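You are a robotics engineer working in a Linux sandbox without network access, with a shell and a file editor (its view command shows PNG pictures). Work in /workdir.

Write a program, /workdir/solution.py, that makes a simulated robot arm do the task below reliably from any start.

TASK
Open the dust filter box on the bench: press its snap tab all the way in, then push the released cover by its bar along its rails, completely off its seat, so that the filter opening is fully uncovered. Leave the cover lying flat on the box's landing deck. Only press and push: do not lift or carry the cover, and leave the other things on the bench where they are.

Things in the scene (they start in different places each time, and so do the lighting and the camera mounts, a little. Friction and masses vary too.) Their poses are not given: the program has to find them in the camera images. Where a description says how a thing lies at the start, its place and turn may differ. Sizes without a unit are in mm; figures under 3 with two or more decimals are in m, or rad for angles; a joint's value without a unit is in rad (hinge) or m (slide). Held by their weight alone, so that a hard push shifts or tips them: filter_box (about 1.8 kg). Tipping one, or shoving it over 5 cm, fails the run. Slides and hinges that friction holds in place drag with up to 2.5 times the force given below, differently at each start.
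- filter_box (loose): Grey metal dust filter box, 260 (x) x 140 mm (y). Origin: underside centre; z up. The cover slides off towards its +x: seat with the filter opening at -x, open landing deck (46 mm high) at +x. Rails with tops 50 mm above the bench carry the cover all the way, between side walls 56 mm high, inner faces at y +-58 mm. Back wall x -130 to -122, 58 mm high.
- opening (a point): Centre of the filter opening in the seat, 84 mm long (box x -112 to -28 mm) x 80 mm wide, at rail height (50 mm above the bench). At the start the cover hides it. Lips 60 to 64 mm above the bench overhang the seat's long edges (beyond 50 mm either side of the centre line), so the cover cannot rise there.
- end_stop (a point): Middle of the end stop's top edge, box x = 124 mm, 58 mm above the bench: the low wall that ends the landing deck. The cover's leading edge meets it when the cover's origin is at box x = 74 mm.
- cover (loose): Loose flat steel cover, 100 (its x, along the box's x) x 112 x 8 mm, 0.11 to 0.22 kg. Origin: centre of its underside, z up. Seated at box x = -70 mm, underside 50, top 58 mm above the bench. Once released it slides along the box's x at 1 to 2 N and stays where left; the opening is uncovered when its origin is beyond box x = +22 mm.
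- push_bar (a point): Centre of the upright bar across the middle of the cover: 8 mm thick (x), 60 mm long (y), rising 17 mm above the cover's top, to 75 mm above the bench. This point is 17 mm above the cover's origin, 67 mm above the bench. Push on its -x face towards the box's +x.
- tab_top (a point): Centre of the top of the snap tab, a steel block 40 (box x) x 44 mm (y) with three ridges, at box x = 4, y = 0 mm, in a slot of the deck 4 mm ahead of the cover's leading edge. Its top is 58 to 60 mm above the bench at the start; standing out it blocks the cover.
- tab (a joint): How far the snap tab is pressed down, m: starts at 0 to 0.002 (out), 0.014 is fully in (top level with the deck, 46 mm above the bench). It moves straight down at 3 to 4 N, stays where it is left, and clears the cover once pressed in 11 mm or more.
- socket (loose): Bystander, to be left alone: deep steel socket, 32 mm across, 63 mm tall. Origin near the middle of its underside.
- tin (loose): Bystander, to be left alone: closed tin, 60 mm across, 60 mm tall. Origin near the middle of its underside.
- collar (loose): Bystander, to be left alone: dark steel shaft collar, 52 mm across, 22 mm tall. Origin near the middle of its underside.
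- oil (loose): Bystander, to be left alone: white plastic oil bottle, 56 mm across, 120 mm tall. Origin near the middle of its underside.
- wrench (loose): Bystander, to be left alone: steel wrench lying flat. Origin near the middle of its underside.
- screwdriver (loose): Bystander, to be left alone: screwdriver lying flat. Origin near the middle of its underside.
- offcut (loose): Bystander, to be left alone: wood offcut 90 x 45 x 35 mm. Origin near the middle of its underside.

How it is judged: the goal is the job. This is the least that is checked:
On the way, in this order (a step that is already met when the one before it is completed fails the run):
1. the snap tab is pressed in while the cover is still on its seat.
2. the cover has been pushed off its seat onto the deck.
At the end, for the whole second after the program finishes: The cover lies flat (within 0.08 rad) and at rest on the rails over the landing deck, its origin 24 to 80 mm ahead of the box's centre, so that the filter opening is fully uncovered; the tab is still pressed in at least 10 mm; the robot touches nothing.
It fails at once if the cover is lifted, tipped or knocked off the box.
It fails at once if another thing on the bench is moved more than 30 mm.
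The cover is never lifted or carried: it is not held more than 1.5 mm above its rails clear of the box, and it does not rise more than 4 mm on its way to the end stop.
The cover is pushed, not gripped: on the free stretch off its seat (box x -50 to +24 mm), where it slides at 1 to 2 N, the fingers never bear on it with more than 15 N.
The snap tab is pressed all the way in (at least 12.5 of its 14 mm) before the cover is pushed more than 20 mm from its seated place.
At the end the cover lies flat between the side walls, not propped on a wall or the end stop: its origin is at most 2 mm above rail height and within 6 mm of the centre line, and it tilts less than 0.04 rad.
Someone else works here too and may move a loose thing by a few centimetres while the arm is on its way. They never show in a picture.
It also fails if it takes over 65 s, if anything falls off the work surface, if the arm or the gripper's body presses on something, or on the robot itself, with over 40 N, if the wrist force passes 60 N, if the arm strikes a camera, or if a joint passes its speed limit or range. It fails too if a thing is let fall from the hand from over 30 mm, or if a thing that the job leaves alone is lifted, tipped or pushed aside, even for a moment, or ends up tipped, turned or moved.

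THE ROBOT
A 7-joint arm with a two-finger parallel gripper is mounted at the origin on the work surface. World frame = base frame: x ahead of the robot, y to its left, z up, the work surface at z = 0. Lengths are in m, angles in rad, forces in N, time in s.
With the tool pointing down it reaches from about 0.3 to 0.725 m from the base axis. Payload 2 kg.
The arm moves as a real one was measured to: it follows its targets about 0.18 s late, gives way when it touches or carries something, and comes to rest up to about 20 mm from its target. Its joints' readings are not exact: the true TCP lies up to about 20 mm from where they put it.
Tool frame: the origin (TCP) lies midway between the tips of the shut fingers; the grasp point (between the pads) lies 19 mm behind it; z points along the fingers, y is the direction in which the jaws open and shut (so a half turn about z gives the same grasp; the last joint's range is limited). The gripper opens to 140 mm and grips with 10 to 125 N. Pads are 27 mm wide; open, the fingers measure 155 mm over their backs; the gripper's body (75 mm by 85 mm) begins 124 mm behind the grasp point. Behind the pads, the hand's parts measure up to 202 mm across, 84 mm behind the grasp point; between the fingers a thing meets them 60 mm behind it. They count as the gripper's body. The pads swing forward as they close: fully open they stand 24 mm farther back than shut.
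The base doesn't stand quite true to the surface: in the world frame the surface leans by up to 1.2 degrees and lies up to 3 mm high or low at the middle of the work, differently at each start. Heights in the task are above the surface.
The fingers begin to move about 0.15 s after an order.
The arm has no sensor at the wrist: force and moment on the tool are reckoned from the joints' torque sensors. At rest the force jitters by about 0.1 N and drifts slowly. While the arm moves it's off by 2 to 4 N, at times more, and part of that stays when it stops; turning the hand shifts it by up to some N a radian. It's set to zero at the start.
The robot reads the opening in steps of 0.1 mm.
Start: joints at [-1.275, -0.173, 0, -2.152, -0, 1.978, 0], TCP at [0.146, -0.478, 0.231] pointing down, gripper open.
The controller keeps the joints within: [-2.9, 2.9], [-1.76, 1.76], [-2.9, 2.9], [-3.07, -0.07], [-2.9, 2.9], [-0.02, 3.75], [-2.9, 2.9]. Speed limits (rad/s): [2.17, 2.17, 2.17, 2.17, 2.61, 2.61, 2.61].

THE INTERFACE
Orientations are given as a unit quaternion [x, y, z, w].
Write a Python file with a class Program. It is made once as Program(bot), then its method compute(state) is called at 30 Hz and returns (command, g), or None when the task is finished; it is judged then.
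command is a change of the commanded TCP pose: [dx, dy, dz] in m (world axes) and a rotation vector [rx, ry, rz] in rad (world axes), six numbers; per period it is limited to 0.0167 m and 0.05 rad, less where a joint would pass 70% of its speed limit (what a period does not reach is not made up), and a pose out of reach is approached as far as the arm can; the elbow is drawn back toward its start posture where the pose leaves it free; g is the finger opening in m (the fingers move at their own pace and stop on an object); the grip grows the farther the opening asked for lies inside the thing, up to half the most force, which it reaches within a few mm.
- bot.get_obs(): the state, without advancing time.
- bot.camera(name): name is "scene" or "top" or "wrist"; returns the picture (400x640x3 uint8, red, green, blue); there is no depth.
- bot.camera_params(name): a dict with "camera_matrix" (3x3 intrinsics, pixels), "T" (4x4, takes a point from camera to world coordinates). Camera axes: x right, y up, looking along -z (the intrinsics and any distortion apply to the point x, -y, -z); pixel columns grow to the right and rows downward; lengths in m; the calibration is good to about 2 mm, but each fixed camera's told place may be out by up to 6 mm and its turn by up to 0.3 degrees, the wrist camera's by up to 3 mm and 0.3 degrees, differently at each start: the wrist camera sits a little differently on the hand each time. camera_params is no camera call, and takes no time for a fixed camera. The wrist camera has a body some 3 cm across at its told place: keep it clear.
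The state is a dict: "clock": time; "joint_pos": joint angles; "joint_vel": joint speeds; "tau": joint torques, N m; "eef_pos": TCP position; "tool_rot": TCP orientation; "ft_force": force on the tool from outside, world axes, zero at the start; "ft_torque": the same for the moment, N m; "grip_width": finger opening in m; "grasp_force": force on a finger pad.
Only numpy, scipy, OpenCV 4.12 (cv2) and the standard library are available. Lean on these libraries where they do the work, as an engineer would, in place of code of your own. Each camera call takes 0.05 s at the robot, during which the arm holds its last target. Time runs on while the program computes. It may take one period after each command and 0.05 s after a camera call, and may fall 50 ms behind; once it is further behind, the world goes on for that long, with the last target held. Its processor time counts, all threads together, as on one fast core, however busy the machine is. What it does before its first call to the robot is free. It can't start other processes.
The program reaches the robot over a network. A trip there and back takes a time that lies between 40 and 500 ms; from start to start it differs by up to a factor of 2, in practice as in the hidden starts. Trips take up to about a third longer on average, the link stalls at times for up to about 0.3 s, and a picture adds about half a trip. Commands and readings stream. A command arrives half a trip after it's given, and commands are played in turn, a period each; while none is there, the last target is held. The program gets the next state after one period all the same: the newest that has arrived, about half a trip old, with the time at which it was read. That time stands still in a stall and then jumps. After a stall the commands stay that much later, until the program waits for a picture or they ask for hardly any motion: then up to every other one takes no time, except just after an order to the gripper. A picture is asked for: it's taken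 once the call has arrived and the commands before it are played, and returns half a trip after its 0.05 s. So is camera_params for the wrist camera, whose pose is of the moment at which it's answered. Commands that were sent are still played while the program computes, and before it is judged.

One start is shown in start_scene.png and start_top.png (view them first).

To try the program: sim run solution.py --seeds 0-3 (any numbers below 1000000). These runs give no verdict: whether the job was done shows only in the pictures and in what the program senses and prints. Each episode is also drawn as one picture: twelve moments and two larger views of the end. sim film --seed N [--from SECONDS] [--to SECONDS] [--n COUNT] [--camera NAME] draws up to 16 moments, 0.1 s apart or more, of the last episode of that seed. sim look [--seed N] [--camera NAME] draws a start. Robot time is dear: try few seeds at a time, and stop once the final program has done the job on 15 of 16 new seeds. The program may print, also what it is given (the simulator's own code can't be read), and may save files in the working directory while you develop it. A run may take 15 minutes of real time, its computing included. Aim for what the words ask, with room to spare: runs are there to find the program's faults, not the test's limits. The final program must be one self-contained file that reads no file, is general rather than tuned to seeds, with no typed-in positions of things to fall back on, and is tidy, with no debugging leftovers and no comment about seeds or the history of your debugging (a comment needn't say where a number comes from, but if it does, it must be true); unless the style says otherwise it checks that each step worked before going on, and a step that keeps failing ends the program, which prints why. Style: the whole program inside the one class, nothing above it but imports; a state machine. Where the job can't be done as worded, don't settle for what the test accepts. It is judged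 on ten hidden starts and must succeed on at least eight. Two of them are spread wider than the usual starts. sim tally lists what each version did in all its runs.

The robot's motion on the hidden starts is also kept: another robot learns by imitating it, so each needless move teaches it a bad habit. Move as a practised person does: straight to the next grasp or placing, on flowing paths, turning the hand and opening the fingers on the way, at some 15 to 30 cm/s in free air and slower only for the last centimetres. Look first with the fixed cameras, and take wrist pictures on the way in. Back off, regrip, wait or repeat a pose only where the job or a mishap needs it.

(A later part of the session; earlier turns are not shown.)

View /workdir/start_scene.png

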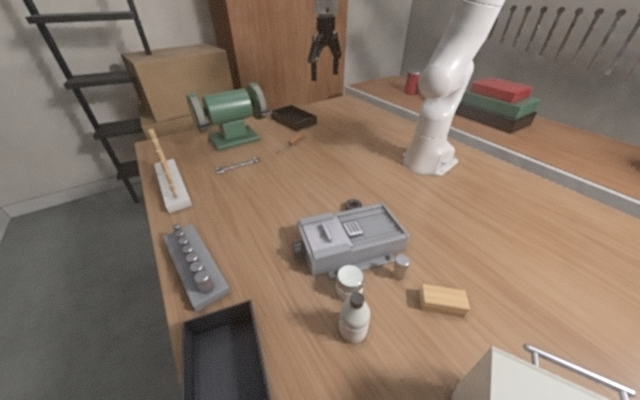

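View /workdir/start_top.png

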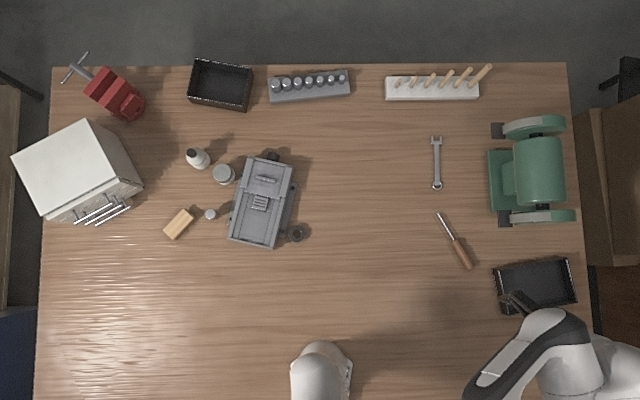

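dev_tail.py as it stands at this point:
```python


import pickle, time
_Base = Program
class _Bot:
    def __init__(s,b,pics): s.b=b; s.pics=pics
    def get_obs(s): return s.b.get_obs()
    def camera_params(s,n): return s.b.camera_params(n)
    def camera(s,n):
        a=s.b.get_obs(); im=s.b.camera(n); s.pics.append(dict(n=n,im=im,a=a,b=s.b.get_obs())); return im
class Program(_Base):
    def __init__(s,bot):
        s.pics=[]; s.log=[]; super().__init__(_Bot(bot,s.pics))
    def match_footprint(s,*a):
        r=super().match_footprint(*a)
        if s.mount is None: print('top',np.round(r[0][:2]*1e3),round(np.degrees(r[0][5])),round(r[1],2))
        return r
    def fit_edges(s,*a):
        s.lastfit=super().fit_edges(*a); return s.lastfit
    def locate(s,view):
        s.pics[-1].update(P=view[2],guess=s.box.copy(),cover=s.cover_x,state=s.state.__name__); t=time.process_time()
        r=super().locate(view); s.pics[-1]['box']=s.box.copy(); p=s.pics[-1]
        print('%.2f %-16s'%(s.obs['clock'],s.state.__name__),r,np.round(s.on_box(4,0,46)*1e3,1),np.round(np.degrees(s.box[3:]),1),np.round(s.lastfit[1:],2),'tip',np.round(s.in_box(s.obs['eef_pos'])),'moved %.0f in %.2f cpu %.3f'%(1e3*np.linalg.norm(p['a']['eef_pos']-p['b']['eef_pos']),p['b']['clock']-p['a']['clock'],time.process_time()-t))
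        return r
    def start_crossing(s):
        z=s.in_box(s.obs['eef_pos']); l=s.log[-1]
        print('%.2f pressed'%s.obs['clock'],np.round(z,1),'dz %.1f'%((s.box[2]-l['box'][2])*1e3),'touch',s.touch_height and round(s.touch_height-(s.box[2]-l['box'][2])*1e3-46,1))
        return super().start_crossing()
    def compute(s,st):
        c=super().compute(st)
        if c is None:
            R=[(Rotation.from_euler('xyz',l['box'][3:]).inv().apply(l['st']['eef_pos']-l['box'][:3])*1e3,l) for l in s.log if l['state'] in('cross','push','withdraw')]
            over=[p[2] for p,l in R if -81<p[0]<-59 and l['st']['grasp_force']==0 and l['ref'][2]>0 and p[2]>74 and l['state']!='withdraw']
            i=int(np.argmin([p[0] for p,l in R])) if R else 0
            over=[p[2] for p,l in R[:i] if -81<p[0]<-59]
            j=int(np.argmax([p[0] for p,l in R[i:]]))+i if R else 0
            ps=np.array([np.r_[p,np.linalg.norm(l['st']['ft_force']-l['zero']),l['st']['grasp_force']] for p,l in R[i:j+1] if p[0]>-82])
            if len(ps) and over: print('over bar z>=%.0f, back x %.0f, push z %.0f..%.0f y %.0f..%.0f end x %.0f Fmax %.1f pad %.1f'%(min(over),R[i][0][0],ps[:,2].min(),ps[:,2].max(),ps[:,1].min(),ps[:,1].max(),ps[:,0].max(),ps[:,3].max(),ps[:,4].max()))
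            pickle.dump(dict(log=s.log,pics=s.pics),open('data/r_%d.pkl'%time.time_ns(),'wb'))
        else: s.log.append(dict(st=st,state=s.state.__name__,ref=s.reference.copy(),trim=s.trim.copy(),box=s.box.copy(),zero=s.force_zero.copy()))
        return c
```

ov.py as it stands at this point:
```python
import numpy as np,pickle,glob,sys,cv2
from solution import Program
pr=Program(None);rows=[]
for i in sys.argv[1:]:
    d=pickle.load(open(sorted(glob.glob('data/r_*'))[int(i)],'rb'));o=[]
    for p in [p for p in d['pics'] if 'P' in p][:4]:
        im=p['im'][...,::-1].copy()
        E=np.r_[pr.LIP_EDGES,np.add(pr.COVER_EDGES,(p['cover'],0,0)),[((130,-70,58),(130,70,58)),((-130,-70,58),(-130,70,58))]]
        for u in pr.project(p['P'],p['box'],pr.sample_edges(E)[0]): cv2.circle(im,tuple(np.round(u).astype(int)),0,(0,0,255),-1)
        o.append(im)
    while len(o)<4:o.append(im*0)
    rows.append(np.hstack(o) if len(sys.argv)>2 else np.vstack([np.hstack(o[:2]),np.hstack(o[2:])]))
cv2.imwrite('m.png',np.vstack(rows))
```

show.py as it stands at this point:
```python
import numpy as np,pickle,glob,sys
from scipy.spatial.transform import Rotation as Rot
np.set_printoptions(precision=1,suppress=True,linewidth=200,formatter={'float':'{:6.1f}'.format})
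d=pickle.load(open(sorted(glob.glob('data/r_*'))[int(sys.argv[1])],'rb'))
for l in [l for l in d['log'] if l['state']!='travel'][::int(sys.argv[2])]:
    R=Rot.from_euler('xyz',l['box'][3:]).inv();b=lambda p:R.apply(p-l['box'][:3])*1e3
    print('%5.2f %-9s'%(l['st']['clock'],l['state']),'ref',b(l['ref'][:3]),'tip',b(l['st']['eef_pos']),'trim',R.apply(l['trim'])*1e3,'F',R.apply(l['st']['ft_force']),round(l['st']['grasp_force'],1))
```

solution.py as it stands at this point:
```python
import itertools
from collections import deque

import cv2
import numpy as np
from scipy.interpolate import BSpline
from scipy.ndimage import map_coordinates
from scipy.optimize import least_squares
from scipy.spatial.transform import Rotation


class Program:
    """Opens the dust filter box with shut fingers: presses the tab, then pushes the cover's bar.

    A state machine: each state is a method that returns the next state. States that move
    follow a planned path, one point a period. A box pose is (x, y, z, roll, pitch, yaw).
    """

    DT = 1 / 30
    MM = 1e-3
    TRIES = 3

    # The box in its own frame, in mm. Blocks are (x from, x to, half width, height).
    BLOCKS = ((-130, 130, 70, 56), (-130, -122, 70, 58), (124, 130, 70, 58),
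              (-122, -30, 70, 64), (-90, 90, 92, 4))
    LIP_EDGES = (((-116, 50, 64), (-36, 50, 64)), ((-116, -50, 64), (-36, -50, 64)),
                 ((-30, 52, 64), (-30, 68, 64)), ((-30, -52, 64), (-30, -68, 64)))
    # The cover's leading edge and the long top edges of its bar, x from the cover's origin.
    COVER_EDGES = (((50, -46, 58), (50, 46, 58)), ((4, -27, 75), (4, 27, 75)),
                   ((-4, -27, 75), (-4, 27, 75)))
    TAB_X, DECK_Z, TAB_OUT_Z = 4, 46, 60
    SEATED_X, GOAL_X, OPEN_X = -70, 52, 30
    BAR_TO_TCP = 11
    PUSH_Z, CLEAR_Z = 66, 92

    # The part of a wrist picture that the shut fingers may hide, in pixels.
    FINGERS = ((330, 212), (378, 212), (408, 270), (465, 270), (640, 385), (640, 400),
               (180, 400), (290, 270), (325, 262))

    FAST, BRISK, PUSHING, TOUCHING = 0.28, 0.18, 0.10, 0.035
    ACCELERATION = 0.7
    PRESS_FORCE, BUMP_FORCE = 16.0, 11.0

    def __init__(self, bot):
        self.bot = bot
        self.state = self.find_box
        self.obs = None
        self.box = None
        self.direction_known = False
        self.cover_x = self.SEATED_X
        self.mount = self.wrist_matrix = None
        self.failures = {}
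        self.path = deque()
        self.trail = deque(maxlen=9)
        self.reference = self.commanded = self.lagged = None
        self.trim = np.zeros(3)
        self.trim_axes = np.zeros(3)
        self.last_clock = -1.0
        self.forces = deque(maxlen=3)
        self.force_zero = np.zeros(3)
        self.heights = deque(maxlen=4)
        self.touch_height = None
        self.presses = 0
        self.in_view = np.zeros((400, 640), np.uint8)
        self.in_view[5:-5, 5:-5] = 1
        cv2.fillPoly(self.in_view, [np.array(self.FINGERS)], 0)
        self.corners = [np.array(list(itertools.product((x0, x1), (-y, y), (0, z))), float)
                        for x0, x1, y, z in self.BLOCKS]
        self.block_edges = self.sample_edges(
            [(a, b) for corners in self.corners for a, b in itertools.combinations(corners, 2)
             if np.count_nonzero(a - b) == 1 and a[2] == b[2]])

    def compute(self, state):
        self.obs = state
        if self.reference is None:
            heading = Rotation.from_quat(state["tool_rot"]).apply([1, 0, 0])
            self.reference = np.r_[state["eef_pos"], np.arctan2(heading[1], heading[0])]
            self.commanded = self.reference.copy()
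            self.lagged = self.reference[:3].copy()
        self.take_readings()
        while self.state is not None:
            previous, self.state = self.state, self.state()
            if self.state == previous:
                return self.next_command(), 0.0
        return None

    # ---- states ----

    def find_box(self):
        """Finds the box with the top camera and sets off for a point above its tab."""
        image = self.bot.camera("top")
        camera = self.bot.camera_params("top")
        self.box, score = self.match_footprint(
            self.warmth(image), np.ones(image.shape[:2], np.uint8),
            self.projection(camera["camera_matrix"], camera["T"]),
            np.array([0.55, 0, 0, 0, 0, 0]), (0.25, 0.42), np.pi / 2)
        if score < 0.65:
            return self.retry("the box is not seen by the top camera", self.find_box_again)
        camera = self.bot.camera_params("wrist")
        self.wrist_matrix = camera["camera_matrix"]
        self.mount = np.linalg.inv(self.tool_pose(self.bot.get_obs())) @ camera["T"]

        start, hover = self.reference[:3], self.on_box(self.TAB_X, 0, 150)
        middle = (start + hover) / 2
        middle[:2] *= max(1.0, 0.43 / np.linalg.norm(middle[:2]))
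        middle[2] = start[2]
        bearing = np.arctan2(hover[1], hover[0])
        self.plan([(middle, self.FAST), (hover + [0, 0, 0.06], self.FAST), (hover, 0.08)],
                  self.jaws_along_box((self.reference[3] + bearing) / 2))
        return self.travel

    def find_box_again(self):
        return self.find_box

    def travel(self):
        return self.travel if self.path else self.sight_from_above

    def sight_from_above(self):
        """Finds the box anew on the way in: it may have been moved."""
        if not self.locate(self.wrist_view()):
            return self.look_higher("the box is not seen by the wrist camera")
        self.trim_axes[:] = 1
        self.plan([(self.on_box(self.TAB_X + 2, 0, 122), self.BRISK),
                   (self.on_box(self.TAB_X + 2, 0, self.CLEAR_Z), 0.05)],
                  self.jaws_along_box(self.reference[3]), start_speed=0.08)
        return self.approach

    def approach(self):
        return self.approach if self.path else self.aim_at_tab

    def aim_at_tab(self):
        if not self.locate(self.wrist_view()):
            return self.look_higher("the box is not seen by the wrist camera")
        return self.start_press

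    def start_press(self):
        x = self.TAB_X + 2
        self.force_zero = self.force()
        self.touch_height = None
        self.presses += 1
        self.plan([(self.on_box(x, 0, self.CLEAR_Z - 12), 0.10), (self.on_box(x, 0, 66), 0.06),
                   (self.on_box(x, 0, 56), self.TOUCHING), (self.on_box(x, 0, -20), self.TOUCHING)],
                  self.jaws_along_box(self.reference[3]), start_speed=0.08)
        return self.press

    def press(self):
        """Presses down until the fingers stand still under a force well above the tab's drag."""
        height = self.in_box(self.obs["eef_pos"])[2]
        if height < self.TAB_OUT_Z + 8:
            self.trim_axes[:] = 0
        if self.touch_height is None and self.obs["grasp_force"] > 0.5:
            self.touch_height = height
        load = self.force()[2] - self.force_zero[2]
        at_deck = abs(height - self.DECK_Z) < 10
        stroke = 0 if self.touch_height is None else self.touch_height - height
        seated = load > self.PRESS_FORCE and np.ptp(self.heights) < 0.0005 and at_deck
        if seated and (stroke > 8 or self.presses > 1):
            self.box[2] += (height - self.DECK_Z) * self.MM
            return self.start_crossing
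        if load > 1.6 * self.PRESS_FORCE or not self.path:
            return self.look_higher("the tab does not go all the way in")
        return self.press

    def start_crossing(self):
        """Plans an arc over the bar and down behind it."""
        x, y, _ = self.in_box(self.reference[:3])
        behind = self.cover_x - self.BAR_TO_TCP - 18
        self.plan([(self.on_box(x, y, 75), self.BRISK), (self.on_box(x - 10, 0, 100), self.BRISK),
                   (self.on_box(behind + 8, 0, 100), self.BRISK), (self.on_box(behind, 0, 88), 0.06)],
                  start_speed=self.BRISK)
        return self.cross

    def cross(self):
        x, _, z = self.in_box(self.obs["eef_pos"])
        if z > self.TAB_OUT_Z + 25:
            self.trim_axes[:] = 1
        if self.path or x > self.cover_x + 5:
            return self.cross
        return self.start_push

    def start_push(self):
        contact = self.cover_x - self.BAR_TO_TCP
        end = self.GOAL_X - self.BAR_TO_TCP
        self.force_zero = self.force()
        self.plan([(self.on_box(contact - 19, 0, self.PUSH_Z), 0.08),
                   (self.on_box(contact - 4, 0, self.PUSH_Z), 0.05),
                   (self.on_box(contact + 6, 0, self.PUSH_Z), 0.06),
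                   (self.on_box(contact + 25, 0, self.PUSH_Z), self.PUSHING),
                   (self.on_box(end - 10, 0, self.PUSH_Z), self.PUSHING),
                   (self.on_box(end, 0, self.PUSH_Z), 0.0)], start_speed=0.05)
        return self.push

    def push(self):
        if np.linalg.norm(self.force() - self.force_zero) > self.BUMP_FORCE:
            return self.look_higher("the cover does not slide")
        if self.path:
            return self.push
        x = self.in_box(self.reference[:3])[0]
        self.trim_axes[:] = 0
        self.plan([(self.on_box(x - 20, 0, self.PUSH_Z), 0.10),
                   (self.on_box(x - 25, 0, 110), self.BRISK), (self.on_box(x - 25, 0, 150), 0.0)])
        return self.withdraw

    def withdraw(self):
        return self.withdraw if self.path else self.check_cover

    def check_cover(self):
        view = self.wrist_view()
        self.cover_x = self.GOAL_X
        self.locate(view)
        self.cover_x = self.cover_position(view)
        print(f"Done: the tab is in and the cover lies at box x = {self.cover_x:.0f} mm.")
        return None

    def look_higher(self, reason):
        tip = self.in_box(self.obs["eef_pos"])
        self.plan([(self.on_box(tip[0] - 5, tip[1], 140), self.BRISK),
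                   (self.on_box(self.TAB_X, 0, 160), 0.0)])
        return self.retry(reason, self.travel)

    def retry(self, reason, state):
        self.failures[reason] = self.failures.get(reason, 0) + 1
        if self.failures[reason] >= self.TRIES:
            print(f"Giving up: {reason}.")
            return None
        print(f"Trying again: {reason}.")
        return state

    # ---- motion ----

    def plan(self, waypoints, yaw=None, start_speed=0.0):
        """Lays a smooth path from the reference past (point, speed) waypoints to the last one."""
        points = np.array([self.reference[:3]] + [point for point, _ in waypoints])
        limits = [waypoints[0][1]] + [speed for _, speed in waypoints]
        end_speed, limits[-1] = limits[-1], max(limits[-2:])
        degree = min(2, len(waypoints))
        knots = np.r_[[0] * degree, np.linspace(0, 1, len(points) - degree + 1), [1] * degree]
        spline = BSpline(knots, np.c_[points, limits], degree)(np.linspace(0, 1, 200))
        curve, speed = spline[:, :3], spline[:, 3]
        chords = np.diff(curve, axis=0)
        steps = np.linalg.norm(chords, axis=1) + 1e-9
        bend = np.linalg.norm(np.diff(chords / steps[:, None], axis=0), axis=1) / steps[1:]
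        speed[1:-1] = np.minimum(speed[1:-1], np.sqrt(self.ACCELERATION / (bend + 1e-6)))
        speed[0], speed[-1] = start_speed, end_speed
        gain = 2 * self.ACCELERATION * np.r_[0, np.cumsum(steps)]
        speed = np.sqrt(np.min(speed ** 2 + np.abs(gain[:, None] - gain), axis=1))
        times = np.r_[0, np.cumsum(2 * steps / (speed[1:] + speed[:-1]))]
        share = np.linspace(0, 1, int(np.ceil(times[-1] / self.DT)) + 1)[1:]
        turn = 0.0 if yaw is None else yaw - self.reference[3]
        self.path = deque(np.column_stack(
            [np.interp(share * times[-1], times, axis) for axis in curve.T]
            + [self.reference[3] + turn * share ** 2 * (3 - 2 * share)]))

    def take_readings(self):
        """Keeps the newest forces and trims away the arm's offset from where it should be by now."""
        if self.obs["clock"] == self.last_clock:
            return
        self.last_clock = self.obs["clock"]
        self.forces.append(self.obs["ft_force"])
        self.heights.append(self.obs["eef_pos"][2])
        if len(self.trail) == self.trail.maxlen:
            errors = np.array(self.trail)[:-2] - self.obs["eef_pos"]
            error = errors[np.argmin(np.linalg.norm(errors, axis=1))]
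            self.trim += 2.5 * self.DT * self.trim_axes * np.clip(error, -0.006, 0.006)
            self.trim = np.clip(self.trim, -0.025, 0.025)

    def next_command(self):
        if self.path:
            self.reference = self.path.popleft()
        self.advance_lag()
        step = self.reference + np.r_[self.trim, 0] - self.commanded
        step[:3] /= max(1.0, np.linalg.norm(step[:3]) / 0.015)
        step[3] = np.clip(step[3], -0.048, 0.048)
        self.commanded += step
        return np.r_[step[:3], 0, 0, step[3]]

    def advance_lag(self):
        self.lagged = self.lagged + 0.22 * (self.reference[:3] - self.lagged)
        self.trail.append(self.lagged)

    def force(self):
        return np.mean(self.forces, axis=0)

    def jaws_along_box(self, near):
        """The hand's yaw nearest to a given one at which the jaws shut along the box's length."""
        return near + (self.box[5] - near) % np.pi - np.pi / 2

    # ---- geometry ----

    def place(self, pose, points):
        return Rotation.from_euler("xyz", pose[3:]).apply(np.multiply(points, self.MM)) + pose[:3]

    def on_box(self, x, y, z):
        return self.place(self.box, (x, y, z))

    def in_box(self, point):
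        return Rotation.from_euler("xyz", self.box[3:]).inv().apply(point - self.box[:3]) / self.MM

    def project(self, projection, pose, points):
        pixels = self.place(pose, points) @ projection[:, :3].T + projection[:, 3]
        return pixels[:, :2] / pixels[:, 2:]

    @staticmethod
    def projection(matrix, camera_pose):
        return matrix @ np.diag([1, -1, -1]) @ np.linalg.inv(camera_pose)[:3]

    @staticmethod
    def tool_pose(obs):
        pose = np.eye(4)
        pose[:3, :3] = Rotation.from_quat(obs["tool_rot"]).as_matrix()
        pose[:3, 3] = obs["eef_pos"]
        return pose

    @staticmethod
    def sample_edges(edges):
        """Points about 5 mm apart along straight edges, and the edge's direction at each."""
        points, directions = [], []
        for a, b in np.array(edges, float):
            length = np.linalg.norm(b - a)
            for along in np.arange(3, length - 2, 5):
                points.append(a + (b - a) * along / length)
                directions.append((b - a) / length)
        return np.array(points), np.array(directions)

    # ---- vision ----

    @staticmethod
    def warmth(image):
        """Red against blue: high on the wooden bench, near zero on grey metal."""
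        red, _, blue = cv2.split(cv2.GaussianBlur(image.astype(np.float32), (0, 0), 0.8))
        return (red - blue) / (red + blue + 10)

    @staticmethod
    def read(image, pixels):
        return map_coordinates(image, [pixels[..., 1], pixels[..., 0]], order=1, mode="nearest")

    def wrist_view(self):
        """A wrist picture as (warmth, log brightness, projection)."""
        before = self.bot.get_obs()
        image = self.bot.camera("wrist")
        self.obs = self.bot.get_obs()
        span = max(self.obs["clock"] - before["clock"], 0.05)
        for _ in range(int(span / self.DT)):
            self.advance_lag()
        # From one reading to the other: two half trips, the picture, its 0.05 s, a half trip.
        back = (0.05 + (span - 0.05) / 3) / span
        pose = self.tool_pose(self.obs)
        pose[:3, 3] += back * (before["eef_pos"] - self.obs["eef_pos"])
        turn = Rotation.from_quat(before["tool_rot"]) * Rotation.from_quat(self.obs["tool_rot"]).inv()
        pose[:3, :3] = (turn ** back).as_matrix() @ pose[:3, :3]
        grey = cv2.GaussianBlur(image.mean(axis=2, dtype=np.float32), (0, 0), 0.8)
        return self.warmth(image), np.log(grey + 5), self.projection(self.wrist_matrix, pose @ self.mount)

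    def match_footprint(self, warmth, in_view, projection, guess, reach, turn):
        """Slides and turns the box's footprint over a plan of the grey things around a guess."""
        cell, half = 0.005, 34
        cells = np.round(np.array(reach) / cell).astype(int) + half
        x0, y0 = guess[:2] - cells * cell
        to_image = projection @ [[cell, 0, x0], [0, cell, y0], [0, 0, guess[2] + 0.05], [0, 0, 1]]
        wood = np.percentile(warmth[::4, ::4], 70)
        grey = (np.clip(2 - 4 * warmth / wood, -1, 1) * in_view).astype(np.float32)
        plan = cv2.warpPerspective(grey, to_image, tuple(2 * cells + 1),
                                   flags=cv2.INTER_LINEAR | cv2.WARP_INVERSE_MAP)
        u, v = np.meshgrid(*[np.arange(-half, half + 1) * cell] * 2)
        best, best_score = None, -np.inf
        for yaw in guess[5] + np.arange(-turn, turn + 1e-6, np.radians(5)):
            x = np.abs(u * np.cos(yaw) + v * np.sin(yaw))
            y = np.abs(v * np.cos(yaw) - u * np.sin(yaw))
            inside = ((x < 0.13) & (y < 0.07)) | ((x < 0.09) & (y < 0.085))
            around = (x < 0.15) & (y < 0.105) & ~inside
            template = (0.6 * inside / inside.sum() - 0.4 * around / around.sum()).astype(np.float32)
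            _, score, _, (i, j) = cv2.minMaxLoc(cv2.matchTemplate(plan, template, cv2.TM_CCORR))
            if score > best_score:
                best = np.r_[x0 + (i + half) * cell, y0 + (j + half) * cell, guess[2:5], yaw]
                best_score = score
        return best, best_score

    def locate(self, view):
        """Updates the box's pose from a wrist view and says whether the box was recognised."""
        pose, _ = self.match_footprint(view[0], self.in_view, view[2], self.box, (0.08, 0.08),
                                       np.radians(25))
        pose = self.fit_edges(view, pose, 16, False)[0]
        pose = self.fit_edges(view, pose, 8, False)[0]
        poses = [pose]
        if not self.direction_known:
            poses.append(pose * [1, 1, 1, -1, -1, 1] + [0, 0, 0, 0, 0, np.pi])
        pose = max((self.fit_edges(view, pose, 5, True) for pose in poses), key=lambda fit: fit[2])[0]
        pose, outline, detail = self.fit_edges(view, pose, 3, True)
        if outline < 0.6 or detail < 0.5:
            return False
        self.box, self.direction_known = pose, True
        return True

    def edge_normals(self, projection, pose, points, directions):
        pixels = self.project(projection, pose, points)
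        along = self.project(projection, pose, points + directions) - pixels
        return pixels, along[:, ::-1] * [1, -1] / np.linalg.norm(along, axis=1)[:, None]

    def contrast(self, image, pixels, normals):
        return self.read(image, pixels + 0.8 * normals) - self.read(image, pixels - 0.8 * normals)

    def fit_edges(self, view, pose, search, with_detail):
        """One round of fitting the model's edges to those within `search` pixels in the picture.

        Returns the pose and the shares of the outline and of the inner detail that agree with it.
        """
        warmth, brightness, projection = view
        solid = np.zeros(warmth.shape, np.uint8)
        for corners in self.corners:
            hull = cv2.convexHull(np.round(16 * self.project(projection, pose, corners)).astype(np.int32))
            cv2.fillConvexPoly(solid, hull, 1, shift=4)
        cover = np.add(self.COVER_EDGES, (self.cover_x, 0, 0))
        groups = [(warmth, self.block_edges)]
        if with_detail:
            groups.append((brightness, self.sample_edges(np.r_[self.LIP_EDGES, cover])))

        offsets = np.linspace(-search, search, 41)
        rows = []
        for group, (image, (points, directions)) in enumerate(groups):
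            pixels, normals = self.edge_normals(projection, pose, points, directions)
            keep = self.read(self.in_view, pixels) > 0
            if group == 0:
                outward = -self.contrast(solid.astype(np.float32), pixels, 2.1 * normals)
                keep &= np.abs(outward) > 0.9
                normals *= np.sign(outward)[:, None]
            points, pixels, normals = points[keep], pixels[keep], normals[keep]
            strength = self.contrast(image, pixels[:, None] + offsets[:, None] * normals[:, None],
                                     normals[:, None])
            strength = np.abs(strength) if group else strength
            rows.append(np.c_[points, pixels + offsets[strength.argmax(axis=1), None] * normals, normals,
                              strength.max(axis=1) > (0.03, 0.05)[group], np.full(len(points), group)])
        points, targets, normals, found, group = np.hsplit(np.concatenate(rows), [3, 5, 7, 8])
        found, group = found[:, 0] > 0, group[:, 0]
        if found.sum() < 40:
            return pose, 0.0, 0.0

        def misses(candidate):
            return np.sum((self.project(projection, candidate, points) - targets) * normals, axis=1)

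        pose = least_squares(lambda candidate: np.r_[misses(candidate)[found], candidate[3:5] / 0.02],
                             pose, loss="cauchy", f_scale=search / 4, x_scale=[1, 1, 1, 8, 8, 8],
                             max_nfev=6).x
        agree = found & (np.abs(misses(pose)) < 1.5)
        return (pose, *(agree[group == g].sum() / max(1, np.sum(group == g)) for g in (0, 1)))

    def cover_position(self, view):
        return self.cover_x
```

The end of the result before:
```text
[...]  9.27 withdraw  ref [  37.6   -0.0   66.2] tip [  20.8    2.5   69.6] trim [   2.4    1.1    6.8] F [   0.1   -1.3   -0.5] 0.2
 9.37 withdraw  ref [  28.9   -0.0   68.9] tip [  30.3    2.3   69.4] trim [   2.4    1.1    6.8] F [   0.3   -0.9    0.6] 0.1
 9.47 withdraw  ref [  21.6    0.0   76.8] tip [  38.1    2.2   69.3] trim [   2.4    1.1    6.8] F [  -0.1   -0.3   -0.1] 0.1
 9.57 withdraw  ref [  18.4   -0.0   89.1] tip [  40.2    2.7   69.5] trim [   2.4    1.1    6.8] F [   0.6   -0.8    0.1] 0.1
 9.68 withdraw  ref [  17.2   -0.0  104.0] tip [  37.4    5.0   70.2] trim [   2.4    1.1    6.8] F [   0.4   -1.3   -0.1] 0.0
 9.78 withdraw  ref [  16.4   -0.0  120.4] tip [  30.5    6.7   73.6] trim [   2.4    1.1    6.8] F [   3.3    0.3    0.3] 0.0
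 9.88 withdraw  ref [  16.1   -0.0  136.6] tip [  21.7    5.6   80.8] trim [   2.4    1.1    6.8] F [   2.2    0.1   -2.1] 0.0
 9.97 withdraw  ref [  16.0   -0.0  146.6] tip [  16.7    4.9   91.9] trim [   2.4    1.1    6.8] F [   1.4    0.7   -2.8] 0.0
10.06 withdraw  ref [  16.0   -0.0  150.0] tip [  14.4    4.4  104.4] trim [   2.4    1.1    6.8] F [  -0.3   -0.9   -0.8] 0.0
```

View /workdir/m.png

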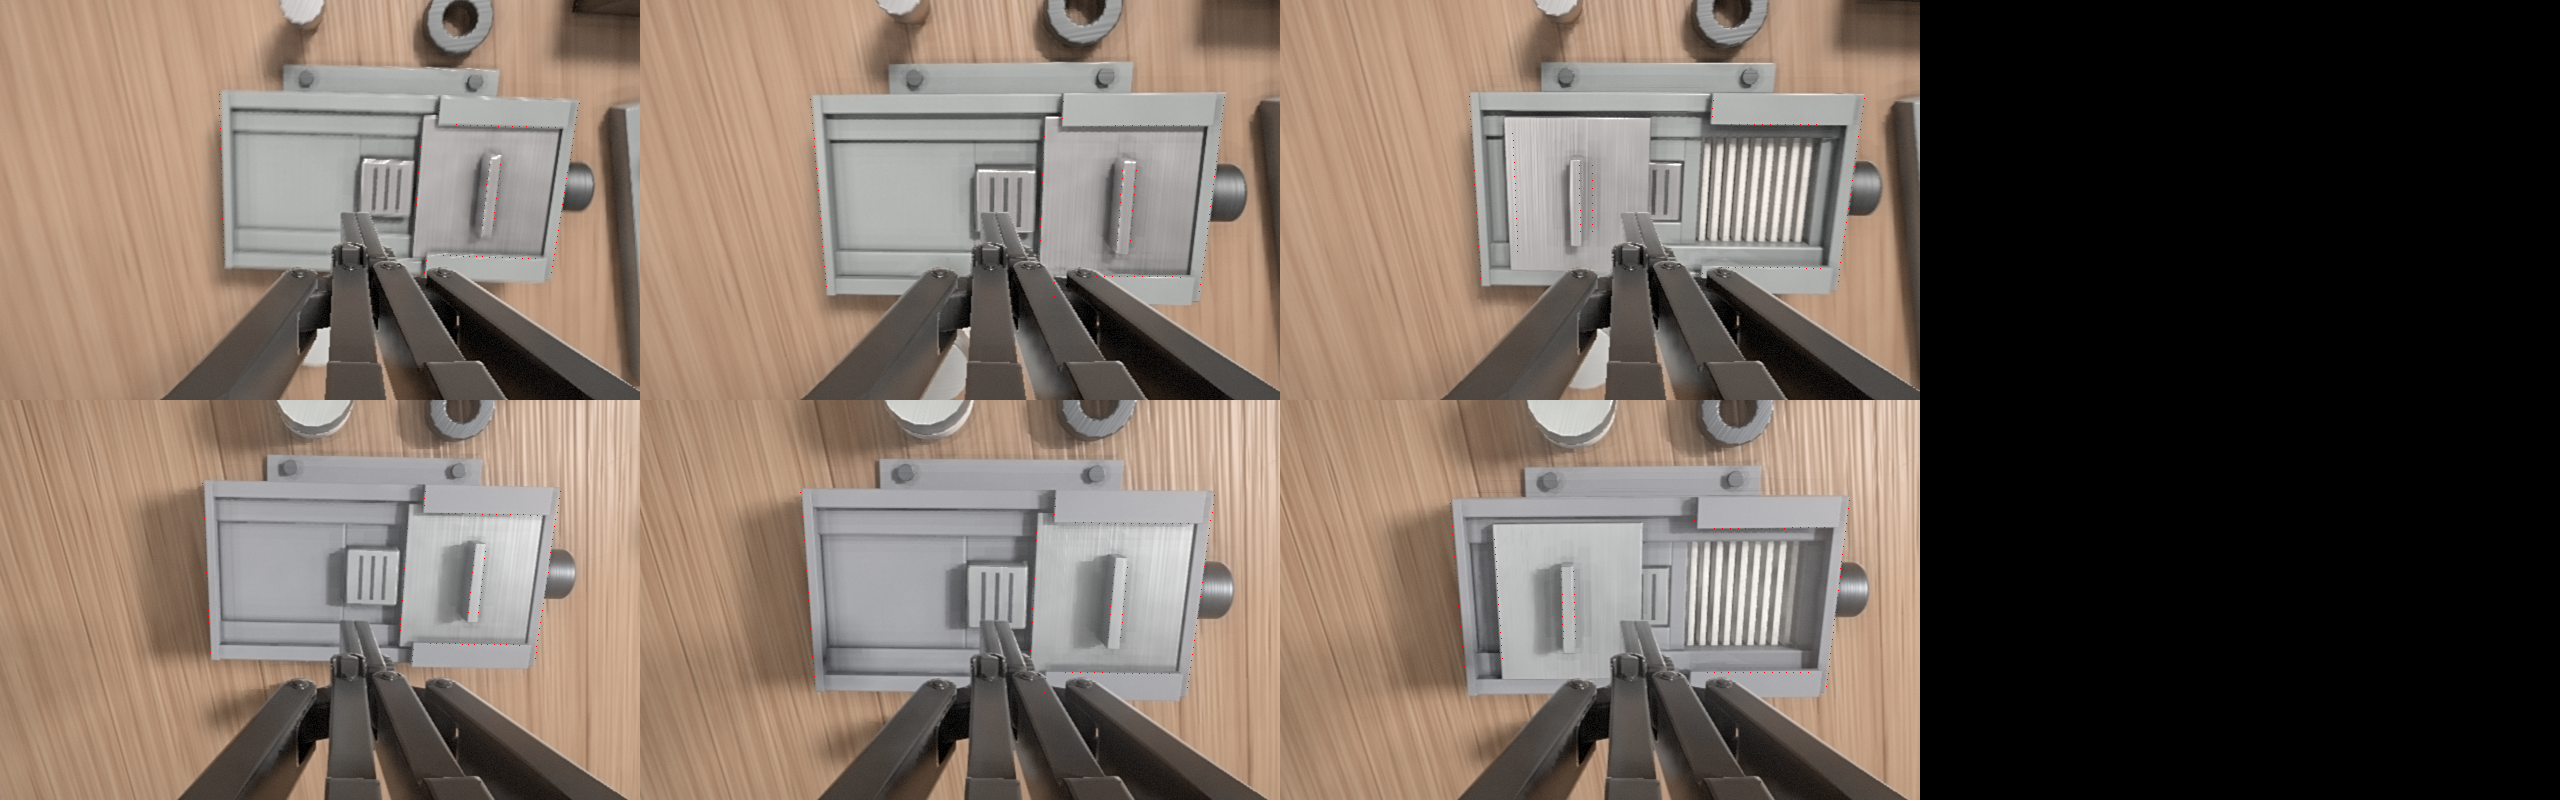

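```bash
cd /workdir; cat > t6.py <<'E'
import numpy as np,pickle,glob
from scipy.interpolate import CubicSpline
from scipy.spatial.transform import Rotation as Rot
from scipy.optimize import least_squares
np.set_printoptions(precision=1,suppress=True,linewidth=200)
for f in sorted(glob.glob('data/r_*'))[1:]:
    d=pickle.load(open(f,'rb'));S={l['st']['clock']:l['st'] for l in d['log']}
    for p in d['pics']: S[p['a']['clock']]=p['a'];S[p['b']['clock']]=p['b']
    t=sorted(S);cs=CubicSpline(t,[S[k]['eef_pos'] for k in t])
    for p in d['pics']:
        if 'P' not in p: continue
        a,b=p['a']['clock'],p['b']['clock'];sp=b-a;back=(0.05+(sp-.05)/3)/sp
        lin=p['b']['eef_pos']+back*(p['a']['eef_pos']-p['b']['eef_pos'])
        tab=Rot.from_euler('xyz',p['box'][3:]).apply([.004,0,.046])+p['box'][:3]
        print(p['state'],round(sp,3),round(back*sp,3),*[(dt,(tab-lin+cs(b-dt))*1e3) for dt in (0.05,.075,.1,.125,.15)])
    print()
E
python t6.py
```

```text
sight_from_above 0.233 0.111 (0.05, array([502.6, 234. ,  46.8])) (0.075, array([502. , 231.2,  50.4])) (0.1, array([501.2, 227.9,  53.9])) (0.125, array([500.4, 224.2,  57.4])) (0.15, array([499.4, 220.1,  60.8]))
aim_at_tab 0.217 0.106 (0.05, array([501.9, 227.3,  46.1])) (0.075, array([501.3, 228. ,  49.4])) (0.1, array([500.6, 228.9,  52.6])) (0.125, array([499.7, 229.9,  55.7])) (0.15, array([498.7, 231. ,  58.5]))
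check_cover 0.233 0.111 (0.05, array([499.7, 229.9,  59.5])) (0.075, array([499.6, 229.7,  56. ])) (0.1, array([499.5, 229.6,  52.2])) (0.125, array([499.4, 229.4,  48.1])) (0.15, array([499.2, 229.3,  43.9]))

sight_from_above 0.217 0.106 (0.05, array([635.5, 107.8,  48.7])) (0.075, array([633.6, 105.5,  52.8])) (0.1, array([631.4, 102.9,  56.9])) (0.125, array([628.9,  99.9,  60.8])) (0.15, array([626.2,  96.6,  64.7]))
aim_at_tab 0.208 0.103 (0.05, array([632.8, 101.4,  47. ])) (0.075, array([632.2, 102.3,  50.1])) (0.1, array([631.5, 103.4,  53.1])) (0.125, array([630.8, 104.6,  56. ])) (0.15, array([629.9, 105.9,  58.5]))
check_cover 0.408 0.169 (0.05, array([631.1, 104.7,  62.8])) (0.075, array([630.8, 104.7,  58.7])) (0.1, array([630.7, 104.7,  54.6])) (0.125, array([630.5, 104.6,  50.5])) (0.15, array([630.5, 104.5,  46.5]))
```

```bash
cd /workdir; python - <<'E'
s=open('solution.py').read()
head='''import itertools
from collections import deque

import cv2
import numpy as np
from scipy.interpolate import BSpline
from scipy.ndimage import map_coordinates
from scipy.optimize import least_squares
from scipy.spatial.transform import Rotation


class Program:
    """Opens the dust filter box with shut fingers: presses the tab, then pushes the cover's bar.

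    A state machine in which each state is a method that returns the next state:

        find_box -> travel -> inspect -> press -> cross -> push -> travel -> inspect -> end

    A step that fails backs off to inspect, which carries on from what it sees.
    A box pose is (x, y, z, roll, pitch, yaw) in the world; points on the box are in mm.
    """

    DT = 1 / 30
    MM = 1e-3
    TRIES = 3

    # The blocks that make the box's outline: x from, x to, half width, height.
    BLOCKS = ((-130, 130, 70, 56), (-130, -122, 70, 58), (124, 130, 70, 58),
              (-122, -30, 70, 64), (-90, 90, 92, 4))
    LIP_EDGES = (((-116, 50, 64), (-36, 50, 64)), ((-116, -50, 64), (-36, -50, 64)),
                 ((-30, 52, 64), (-30, 68, 64)), ((-30, -52, 64), (-30, -68, 64)))
    # The seated cover's leading edge and the long top edges of its bar.
    COVER_EDGES = (((-20, -46, 58), (-20, 46, 58)), ((-66, -27, 75), (-66, 27, 75)),
                   ((-74, -27, 75), (-74, 27, 75)))
    DECK_Z, COVER_Z, BAR_Z = 46, 58, 75
    # Places of the cover's origin: seated, past the tab's edge, opening clear, aimed for.
    SEATED_X, RELEASED_X, OPEN_X, GOAL_X = -70, -61, 30, 52
    # Places of the fingertips. When pushing they trail the cover's origin by TRAIL_X.
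    PRESS_X, TRAIL_X, PUSH_Z, CROSS_Z, LOOK_Z = 5, 11, 68, 97, 118

    # The part of a wrist picture that the shut fingers may hide, in pixels.
    FINGERS = ((328, 202), (380, 202), (412, 260), (470, 260), (640, 372), (640, 400),
               (160, 400), (285, 260), (323, 252))

    FAST, BRISK, PUSHING, TOUCHING = 0.28, 0.18, 0.10, 0.035
    ACCELERATION = 0.7
    PRESS_FORCE, PRESS_LIMIT, PUSH_LIMIT = 16.0, 27.0, 11.0

    def __init__(self, bot):
        self.bot = bot
        self.state = self.find_box
        self.failures = {}
        self.obs = None
        self.readings = deque(maxlen=4)
        self.force_zero = np.zeros(3)

        self.box = None
        self.direction_known = False
        self.cover_x = self.SEATED_X
        self.touch_z = None
        self.presses = 0

        # Poses of the hand are (x, y, z, yaw); it always points down.
        self.reference = self.commanded = None
        self.path = deque()
        self.overdue = 0.0
        self.recent = deque(maxlen=20)
        self.trim = np.zeros(3)

        self.mount = self.wrist_matrix = None
        self.in_view = np.zeros((400, 640), np.uint8)
        self.in_view[5:-5, 5:-5] = 1
        cv2.fillPoly(self.in_view, [np.array(self.FINGERS)], 0)
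        self.corners = [np.array(list(itertools.product((x0, x1), (-y, y), (0, z))), float)
                        for x0, x1, y, z in self.BLOCKS]
        self.block_edges = self.sample_edges(
            [(a, b) for corners in self.corners for a, b in itertools.combinations(corners, 2)
             if np.count_nonzero(a - b) == 1 and a[2] == b[2]])

    def compute(self, state):
        self.obs = state
        if self.reference is None:
            heading = Rotation.from_quat(state["tool_rot"]).apply([1, 0, 0])
            self.reference = np.r_[state["eef_pos"], np.arctan2(heading[1], heading[0])]
            self.commanded = self.reference.copy()
        if not self.readings or state["clock"] > self.readings[-1]["clock"]:
            self.readings.append(state)
            self.update_trim()
        while self.state is not None:
            previous, self.state = self.state, self.state()
            if self.state == previous:
                return self.next_command(), 0.0
        return None

    # ---- states ----

    def find_box(self):
        """Finds the box with the top camera and sets off for a point above its tab."""
        image = self.bot.camera("top")
        camera = self.bot.camera_params("top")
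        bench = np.array([0.55, 0, 0, 0, 0, 0])
        box, score = self.match_footprint(
            self.warmth(image), 1, self.projection(camera["camera_matrix"], camera["T"]),
            bench, (0.25, 0.42), np.pi / 2)
        if score < 0.6:
            return self.find_box if self.may_retry("the top camera does not see the box") else None
        self.box = box
        camera = self.bot.camera_params("wrist")
        self.wrist_matrix = camera["camera_matrix"]
        self.mount = np.linalg.inv(self.tool_pose(self.bot.get_obs())) @ camera["T"]

        start, goal = self.reference[:3], self.on_box(self.PRESS_X, 0, self.LOOK_Z)
        middle = (start + goal) / 2
        middle[:2] *= max(1.0, 0.43 / np.linalg.norm(middle[:2]))
        middle[2] = start[2]
        bearing = np.arctan2(goal[1], goal[0])
        self.plan([(middle, self.FAST), (goal + [0, 0, 0.07], self.FAST),
                   (goal + [0, 0, 0.03], self.BRISK), (goal, 0.14)],
                  self.jaws_along_box((self.reference[3] + bearing) / 2))
        return self.travel

    def travel(self):
        return self.travel if self.path else self.inspect

    def inspect(self):
        """Finds the box and its cover with the wrist camera and chooses what is left to do."""
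        view = self.wrist_view()
        if not self.locate(view):
            return self.back_off("the wrist camera does not see the box")
        self.cover_x = self.cover_position(view)
        if self.cover_x > self.OPEN_X:
            print(f"Done: the cover lies on the deck at box x = {self.cover_x:.0f} mm.")
            return None
        if self.cover_x > self.RELEASED_X:
            if not self.may_retry("the cover stopped short"):
                return None
            return self.start_crossing([])
        if np.linalg.norm(self.in_box(self.reference[:3])[:2] - (self.PRESS_X, 0)) > 35:
            if not self.may_retry("the box has been moved"):
                return None
            self.plan([(self.on_box(self.PRESS_X, 0, self.CROSS_Z + 8), 0.08)],
                      self.jaws_along_box(self.reference[3]), start_speed=0.08)
            return self.travel
        return self.start_press()

    def start_press(self):
        self.force_zero = self.force()
        self.touch_z = None
        self.presses += 1
        self.plan([(self.on_box(self.PRESS_X, 0, z), speed) for z, speed in
                   ((92, 0.14), (72, 0.09), (58, self.TOUCHING), (-20, self.TOUCHING))],
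                  self.jaws_along_box(self.reference[3]), start_speed=0.14)
        return self.press

    def press(self):
        """Presses until the fingers stand still under a force well above the tab's drag.

        The tab is in if they stop at deck height and have sunk its stroke since first touching.
        A repeated press shows no stroke if the one before it got the tab in.
        """
        z = self.tip()[2]
        if self.touch_z is None and self.obs["grasp_force"] > 0.5:
            self.touch_z = z
        load = self.force()[2] - self.force_zero[2]
        still = np.ptp([reading["eef_pos"][2] for reading in self.readings]) < 0.5 * self.MM
        stroke = 0 if self.touch_z is None else self.touch_z - z
        if (load > self.PRESS_FORCE and still and abs(z - self.DECK_Z) < 10
                and (stroke > 7 or self.presses > 1)):
            self.box[2] += (z - self.DECK_Z) * self.MM
            x, y, _ = self.in_box(self.reference[:3])
            return self.start_crossing([(self.on_box(x, y, self.DECK_Z), self.FAST),
                                        (self.on_box(x, y, self.BAR_Z), self.BRISK)])
        if load > self.PRESS_LIMIT or not self.path:
            return self.back_off("the tab was not felt to go in")
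        return self.press

    def start_crossing(self, lift):
        """Plans an arc over the bar, after the waypoints that lift the fingers off the tab."""
        behind = self.cover_x - self.TRAIL_X - 18
        x = self.in_box(self.reference[:3])[0]
        self.plan(lift + [(self.on_box(x - 10, 0, self.CROSS_Z), self.BRISK),
                          (self.on_box(behind + 6, 0, self.CROSS_Z), self.BRISK),
                          (self.on_box(behind, 0, self.BAR_Z + 13), 0.06)], start_speed=self.BRISK)
        return self.cross

    def cross(self):
        if not self.path and self.tip()[0] < self.cover_x + 10:
            return self.start_push()
        if self.overdue > 2:
            return self.back_off("the fingers do not get behind the bar")
        return self.cross

    def start_push(self):
        contact = self.cover_x - self.TRAIL_X
        end = self.GOAL_X - self.TRAIL_X + 6
        self.force_zero = self.force()
        self.plan([(self.on_box(x, 0, self.PUSH_Z), speed) for x, speed in
                   ((contact - 19, 0.08), (contact - 4, 0.06), (contact + 15, self.PUSHING),
                    (end - 5, self.PUSHING), (end, 0.0))], start_speed=0.06)
        return self.push

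    def push(self):
        """Slides the cover to the middle of the deck, then leaves the bar backwards and up."""
        if np.linalg.norm(self.force() - self.force_zero) > self.PUSH_LIMIT or self.overdue > 2:
            return self.back_off("the cover does not slide")
        if self.path or self.tip()[0] < self.GOAL_X - self.TRAIL_X - 22:
            return self.push
        x = self.in_box(self.reference[:3])[0]
        self.plan([(self.on_box(x - 25, 0, self.PUSH_Z), 0.12),
                   (self.on_box(x - 32, 0, self.CROSS_Z), self.BRISK),
                   (self.on_box(x - 32, 0, self.LOOK_Z + 20), 0.0)])
        return self.travel

    def back_off(self, reason):
        """Takes the load off the fingers and rises, to look again or to give up."""
        x, y, z = self.tip()
        self.plan([(self.on_box(x - 5, y, z + 5), self.BRISK),
                   (self.on_box(x - 5, y, max(z, self.LOOK_Z)), self.BRISK),
                   (self.on_box(self.PRESS_X, 0, self.LOOK_Z + 25), 0.0)], start_speed=self.BRISK)
        return self.travel if self.may_retry(reason) else self.give_up

    def give_up(self):
        return self.give_up if self.overdue < 0.5 else None

    def may_retry(self, reason):
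        self.failures[reason] = self.failures.get(reason, 0) + 1
        allowed = self.failures[reason] < self.TRIES
        print(f"{'Trying again' if allowed else 'Giving up'}: {reason}.")
        return allowed

'''
s=head+s[s.index("    # ---- motion ----"):]
s=s.replace('''            + [self.reference[3] + turn * share ** 2 * (3 - 2 * share)]))
''','''            + [self.reference[3] + turn * share ** 2 * (3 - 2 * share)]))
        self.overdue = 0.0
''')
a=s.index("    def take_readings");b=s.index("    def jaws_along_box")
s=s[:a]+'''    def update_trim(self):
        """Integrates away the arm's steady offset from its target.

        Only straying outside the span of the recent references counts, so lag is no error.
        """
        if len(self.recent) < self.recent.maxlen or self.obs["grasp_force"] > 1:
            return
        recent, tip = self.in_box(np.array(self.recent)), self.tip()
        error = np.clip(tip, recent.min(axis=0), recent.max(axis=0)) - tip
        step = self.place(self.box, 2.0 * self.DT * np.clip(error, -6, 6)) - self.box[:3]
        self.trim = np.clip(self.trim + step, -0.02, 0.02)

    def next_command(self):
        if self.path:
            self.reference = self.path.popleft()
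        else:
            self.overdue += self.DT
        self.recent.append(self.reference[:3])
        step = self.reference + np.r_[self.trim, 0] - self.commanded
        step[:3] /= max(1.0, np.linalg.norm(step[:3]) / 0.015)
        step[3] = np.clip(step[3], -0.048, 0.048)
        self.commanded += step
        return np.r_[step[:3], 0, 0, step[3]]

    def force(self):
        return np.mean([reading["ft_force"] for reading in self.readings], axis=0)

    def tip(self):
        return self.in_box(self.obs["eef_pos"])

'''+s[b:]
a=s.index("    def wrist_view");b=s.index("    def match_footprint")
s=s[:a]+'''    def wrist_view(self):
        """A wrist picture as (warmth, log brightness, projection), taken without waiting for rest."""
        before = self.bot.get_obs()
        image = self.bot.camera("wrist")
        self.obs = self.bot.get_obs()
        span = max(self.obs["clock"] - before["clock"], 0.05)
        self.recent.extend([self.reference[:3]] * int(span / self.DT))
        # From one reading to the other: two half trips, the picture, its 0.05 s, a half trip.
        taken = 2 / 3 * (span - 0.05)
        readings = [self.readings[0], before, self.obs]
        times = [reading["clock"] - before["clock"] for reading in readings]
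        turns = Rotation.from_quat([reading["tool_rot"] for reading in readings])
        motion = np.c_[[reading["eef_pos"] for reading in readings],
                       (turns * turns[1].inv()).as_rotvec()]
        moment = np.polyval(np.polyfit(times, motion, 2), taken)
        pose = self.tool_pose({"eef_pos": moment[:3],
                               "tool_rot": (Rotation.from_rotvec(moment[3:]) * turns[1]).as_quat()})
        grey = cv2.GaussianBlur(image.mean(axis=2, dtype=np.float32), (0, 0), 0.8)
        return self.warmth(image), np.log(grey + 5), self.projection(self.wrist_matrix, pose @ self.mount)

'''+s[b:]
a=s.index("    def locate");b=s.index("    def edge_normals")
s=s[:a]+'''    def locate(self, view):
        """Updates the box's pose from a wrist view and says whether the box was recognised.

        The outline is nearly symmetric: the lips and the seated cover tell its ends apart.
        """
        warmth, _, projection = view
        pose, _ = self.match_footprint(warmth, self.in_view, projection, self.box, (0.08, 0.08),
                                       np.radians(25))
        for search in (16, 8):
            pose = self.fit_edges(view, pose, search, ())[0]
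        poses, edges = [pose], self.LIP_EDGES
        if not self.direction_known:
            poses.append(pose * [1, 1, 1, -1, -1, 1] + [0, 0, 0, 0, 0, np.pi])
            edges += self.COVER_EDGES
        pose = max((self.fit_edges(view, pose, 5, edges) for pose in poses), key=lambda fit: fit[2])[0]
        pose, outline, inner = self.fit_edges(view, pose, 3, edges)
        if outline < 0.6 or (inner < 0.45 and not self.direction_known):
            return False
        self.box, self.direction_known = pose, True
        return True

'''+s[b:]
s=s.replace("search, with_detail):","search, inner_edges):").replace("of the inner detail that","of the inner edges that")
s=s.replace("        cover = np.add(self.COVER_EDGES, (self.cover_x, 0, 0))\n","").replace("if with_detail:","if inner_edges:").replace("np.r_[self.LIP_EDGES, cover]","inner_edges")
s=s[:s.index("    def cover_position")]+'''    def cover_position(self, view):
        """The box x at which both ends of the cover and its bar show as edges.

        The ends are sought over the rails, clear of the tab's and the filter's own edges.
        """
        _, brightness, projection = view
        places = np.arange(self.SEATED_X - 4, 78, 0.5)

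        def strength(offset, ys, z):
            points = np.array(list(itertools.product(places + offset, ys, [z])))
            pixels, normals = self.edge_normals(projection, self.box, points, np.array([0, 1, 0]))
            seen = self.read(self.in_view, pixels).reshape(len(places), -1)
            steps = self.contrast(brightness, pixels, normals).reshape(seen.shape)
            mean = np.abs(np.sum(steps * seen, axis=1)) / np.maximum(seen.sum(axis=1), 1)
            return maximum_filter1d(np.clip(mean, 0.005, 0.15), 5)

        rails, bar = (-48, -46, -44, -42, 42, 44, 46, 48), range(-24, 25, 4)
        score = (strength(50, rails, self.COVER_Z) * strength(-50, rails, self.COVER_Z)
                 * np.sqrt(strength(4, bar, self.BAR_Z) * strength(-4, bar, self.BAR_Z)))
        self.cs = places, score
        return np.median(places[score == score.max()])
'''
s=s.replace("import map_coordinates","import map_coordinates, maximum_filter1d")
open('solution.py','w').write(s)
t=open('dev_tail.py').read()
t=t.replace("def start_crossing(s):","def start_crossing(s,lift):").replace("start_crossing()","start_crossing(lift)").replace("touch_height","touch_z").replace("in('cross','push','withdraw')]","in('cross','push') or (l['state']=='travel' and l['presses'])]").replace("zero=s.force_zero.copy()","zero=s.force_zero.copy(),presses=s.presses")
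t=t.replace("    def compute(","""    def cover_position(s,v):
        r=super().cover_position(v); print('cover',r); s.pics[-1]['cover']=r; return r
    def compute(""").replace("import pickle, time","import pickle, time\nnp.set_printoptions(suppress=True)")
open('dev_tail.py','w').write(t)
E
sed -i "s/np.add(pr.COVER_EDGES,(p\['cover'\],0,0))/np.add(pr.COVER_EDGES,(p['cover']+70,0,0))/" ov.py
sed -i "s/if l\['state'\]!='travel'\]/if l['st']['clock']>2.5]/" show.py
cat > t7.py <<'E'
import numpy as np,pickle,glob,cv2,sys
from solution import Program
np.set_printoptions(precision=2,suppress=True)
for f in sorted(glob.glob('data/r_*'))[int(sys.argv[1]):]:
    d=pickle.load(open(f,'rb'));pr=Program(None)
    for p in [p for p in d['pics'] if 'P' in p]:
        im=p['im'];v=(pr.warmth(im),np.log(cv2.GaussianBlur(im.mean(axis=2,dtype=np.float32),(0,0),0.8)+5),p['P'])
        pr.box=p['guess'].copy();ok=pr.locate(v);c=pr.cover_position(v);x,s=pr.cs
        print(p['state'],ok,c,'peak %.5f ratio %.1f'%(s.max(),s.max()/s[abs(x-c)>8].max()),x[abs(x-c)>8][s[abs(x-c)>8].argmax()])
E
python t7.py 0
```

```text
sight_from_above True -69.0 peak 0.00337 ratio 101.1 21.5
aim_at_tab True -68.75 peak 0.00292 ratio 105.7 17.5
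check_tab False -73.5 peak 0.00199 ratio 27.2 -65.0
sight_from_above True -68.5 peak 0.00337 ratio 131.9 -6.0
aim_at_tab True -68.5 peak 0.00294 ratio 86.5 -59.5
check_tab False -71.75 peak 0.00337 ratio 47.4 -62.5
sight_from_above True -68.0 peak 0.00337 ratio 141.3 -5.5
aim_at_tab True -68.5 peak 0.00293 ratio 74.4 -59.5
check_tab False -72.0 peak 0.00310 ratio 61.0 -63.0
sight_from_above True -69.5 peak 0.00282 ratio 12.5 -61.0
aim_at_tab True -70.0 peak 0.00286 ratio 9.7 -61.5
check_cover True 54.25 peak 0.00266 ratio 4.8 -61.5
sight_from_above True -73.5 peak 0.00281 ratio 37.1 23.5
aim_at_tab True -68.0 peak 0.00336 ratio 87.7 29.5
check_cover True 58.75 peak 0.00300 ratio 1.7 -73.0
```

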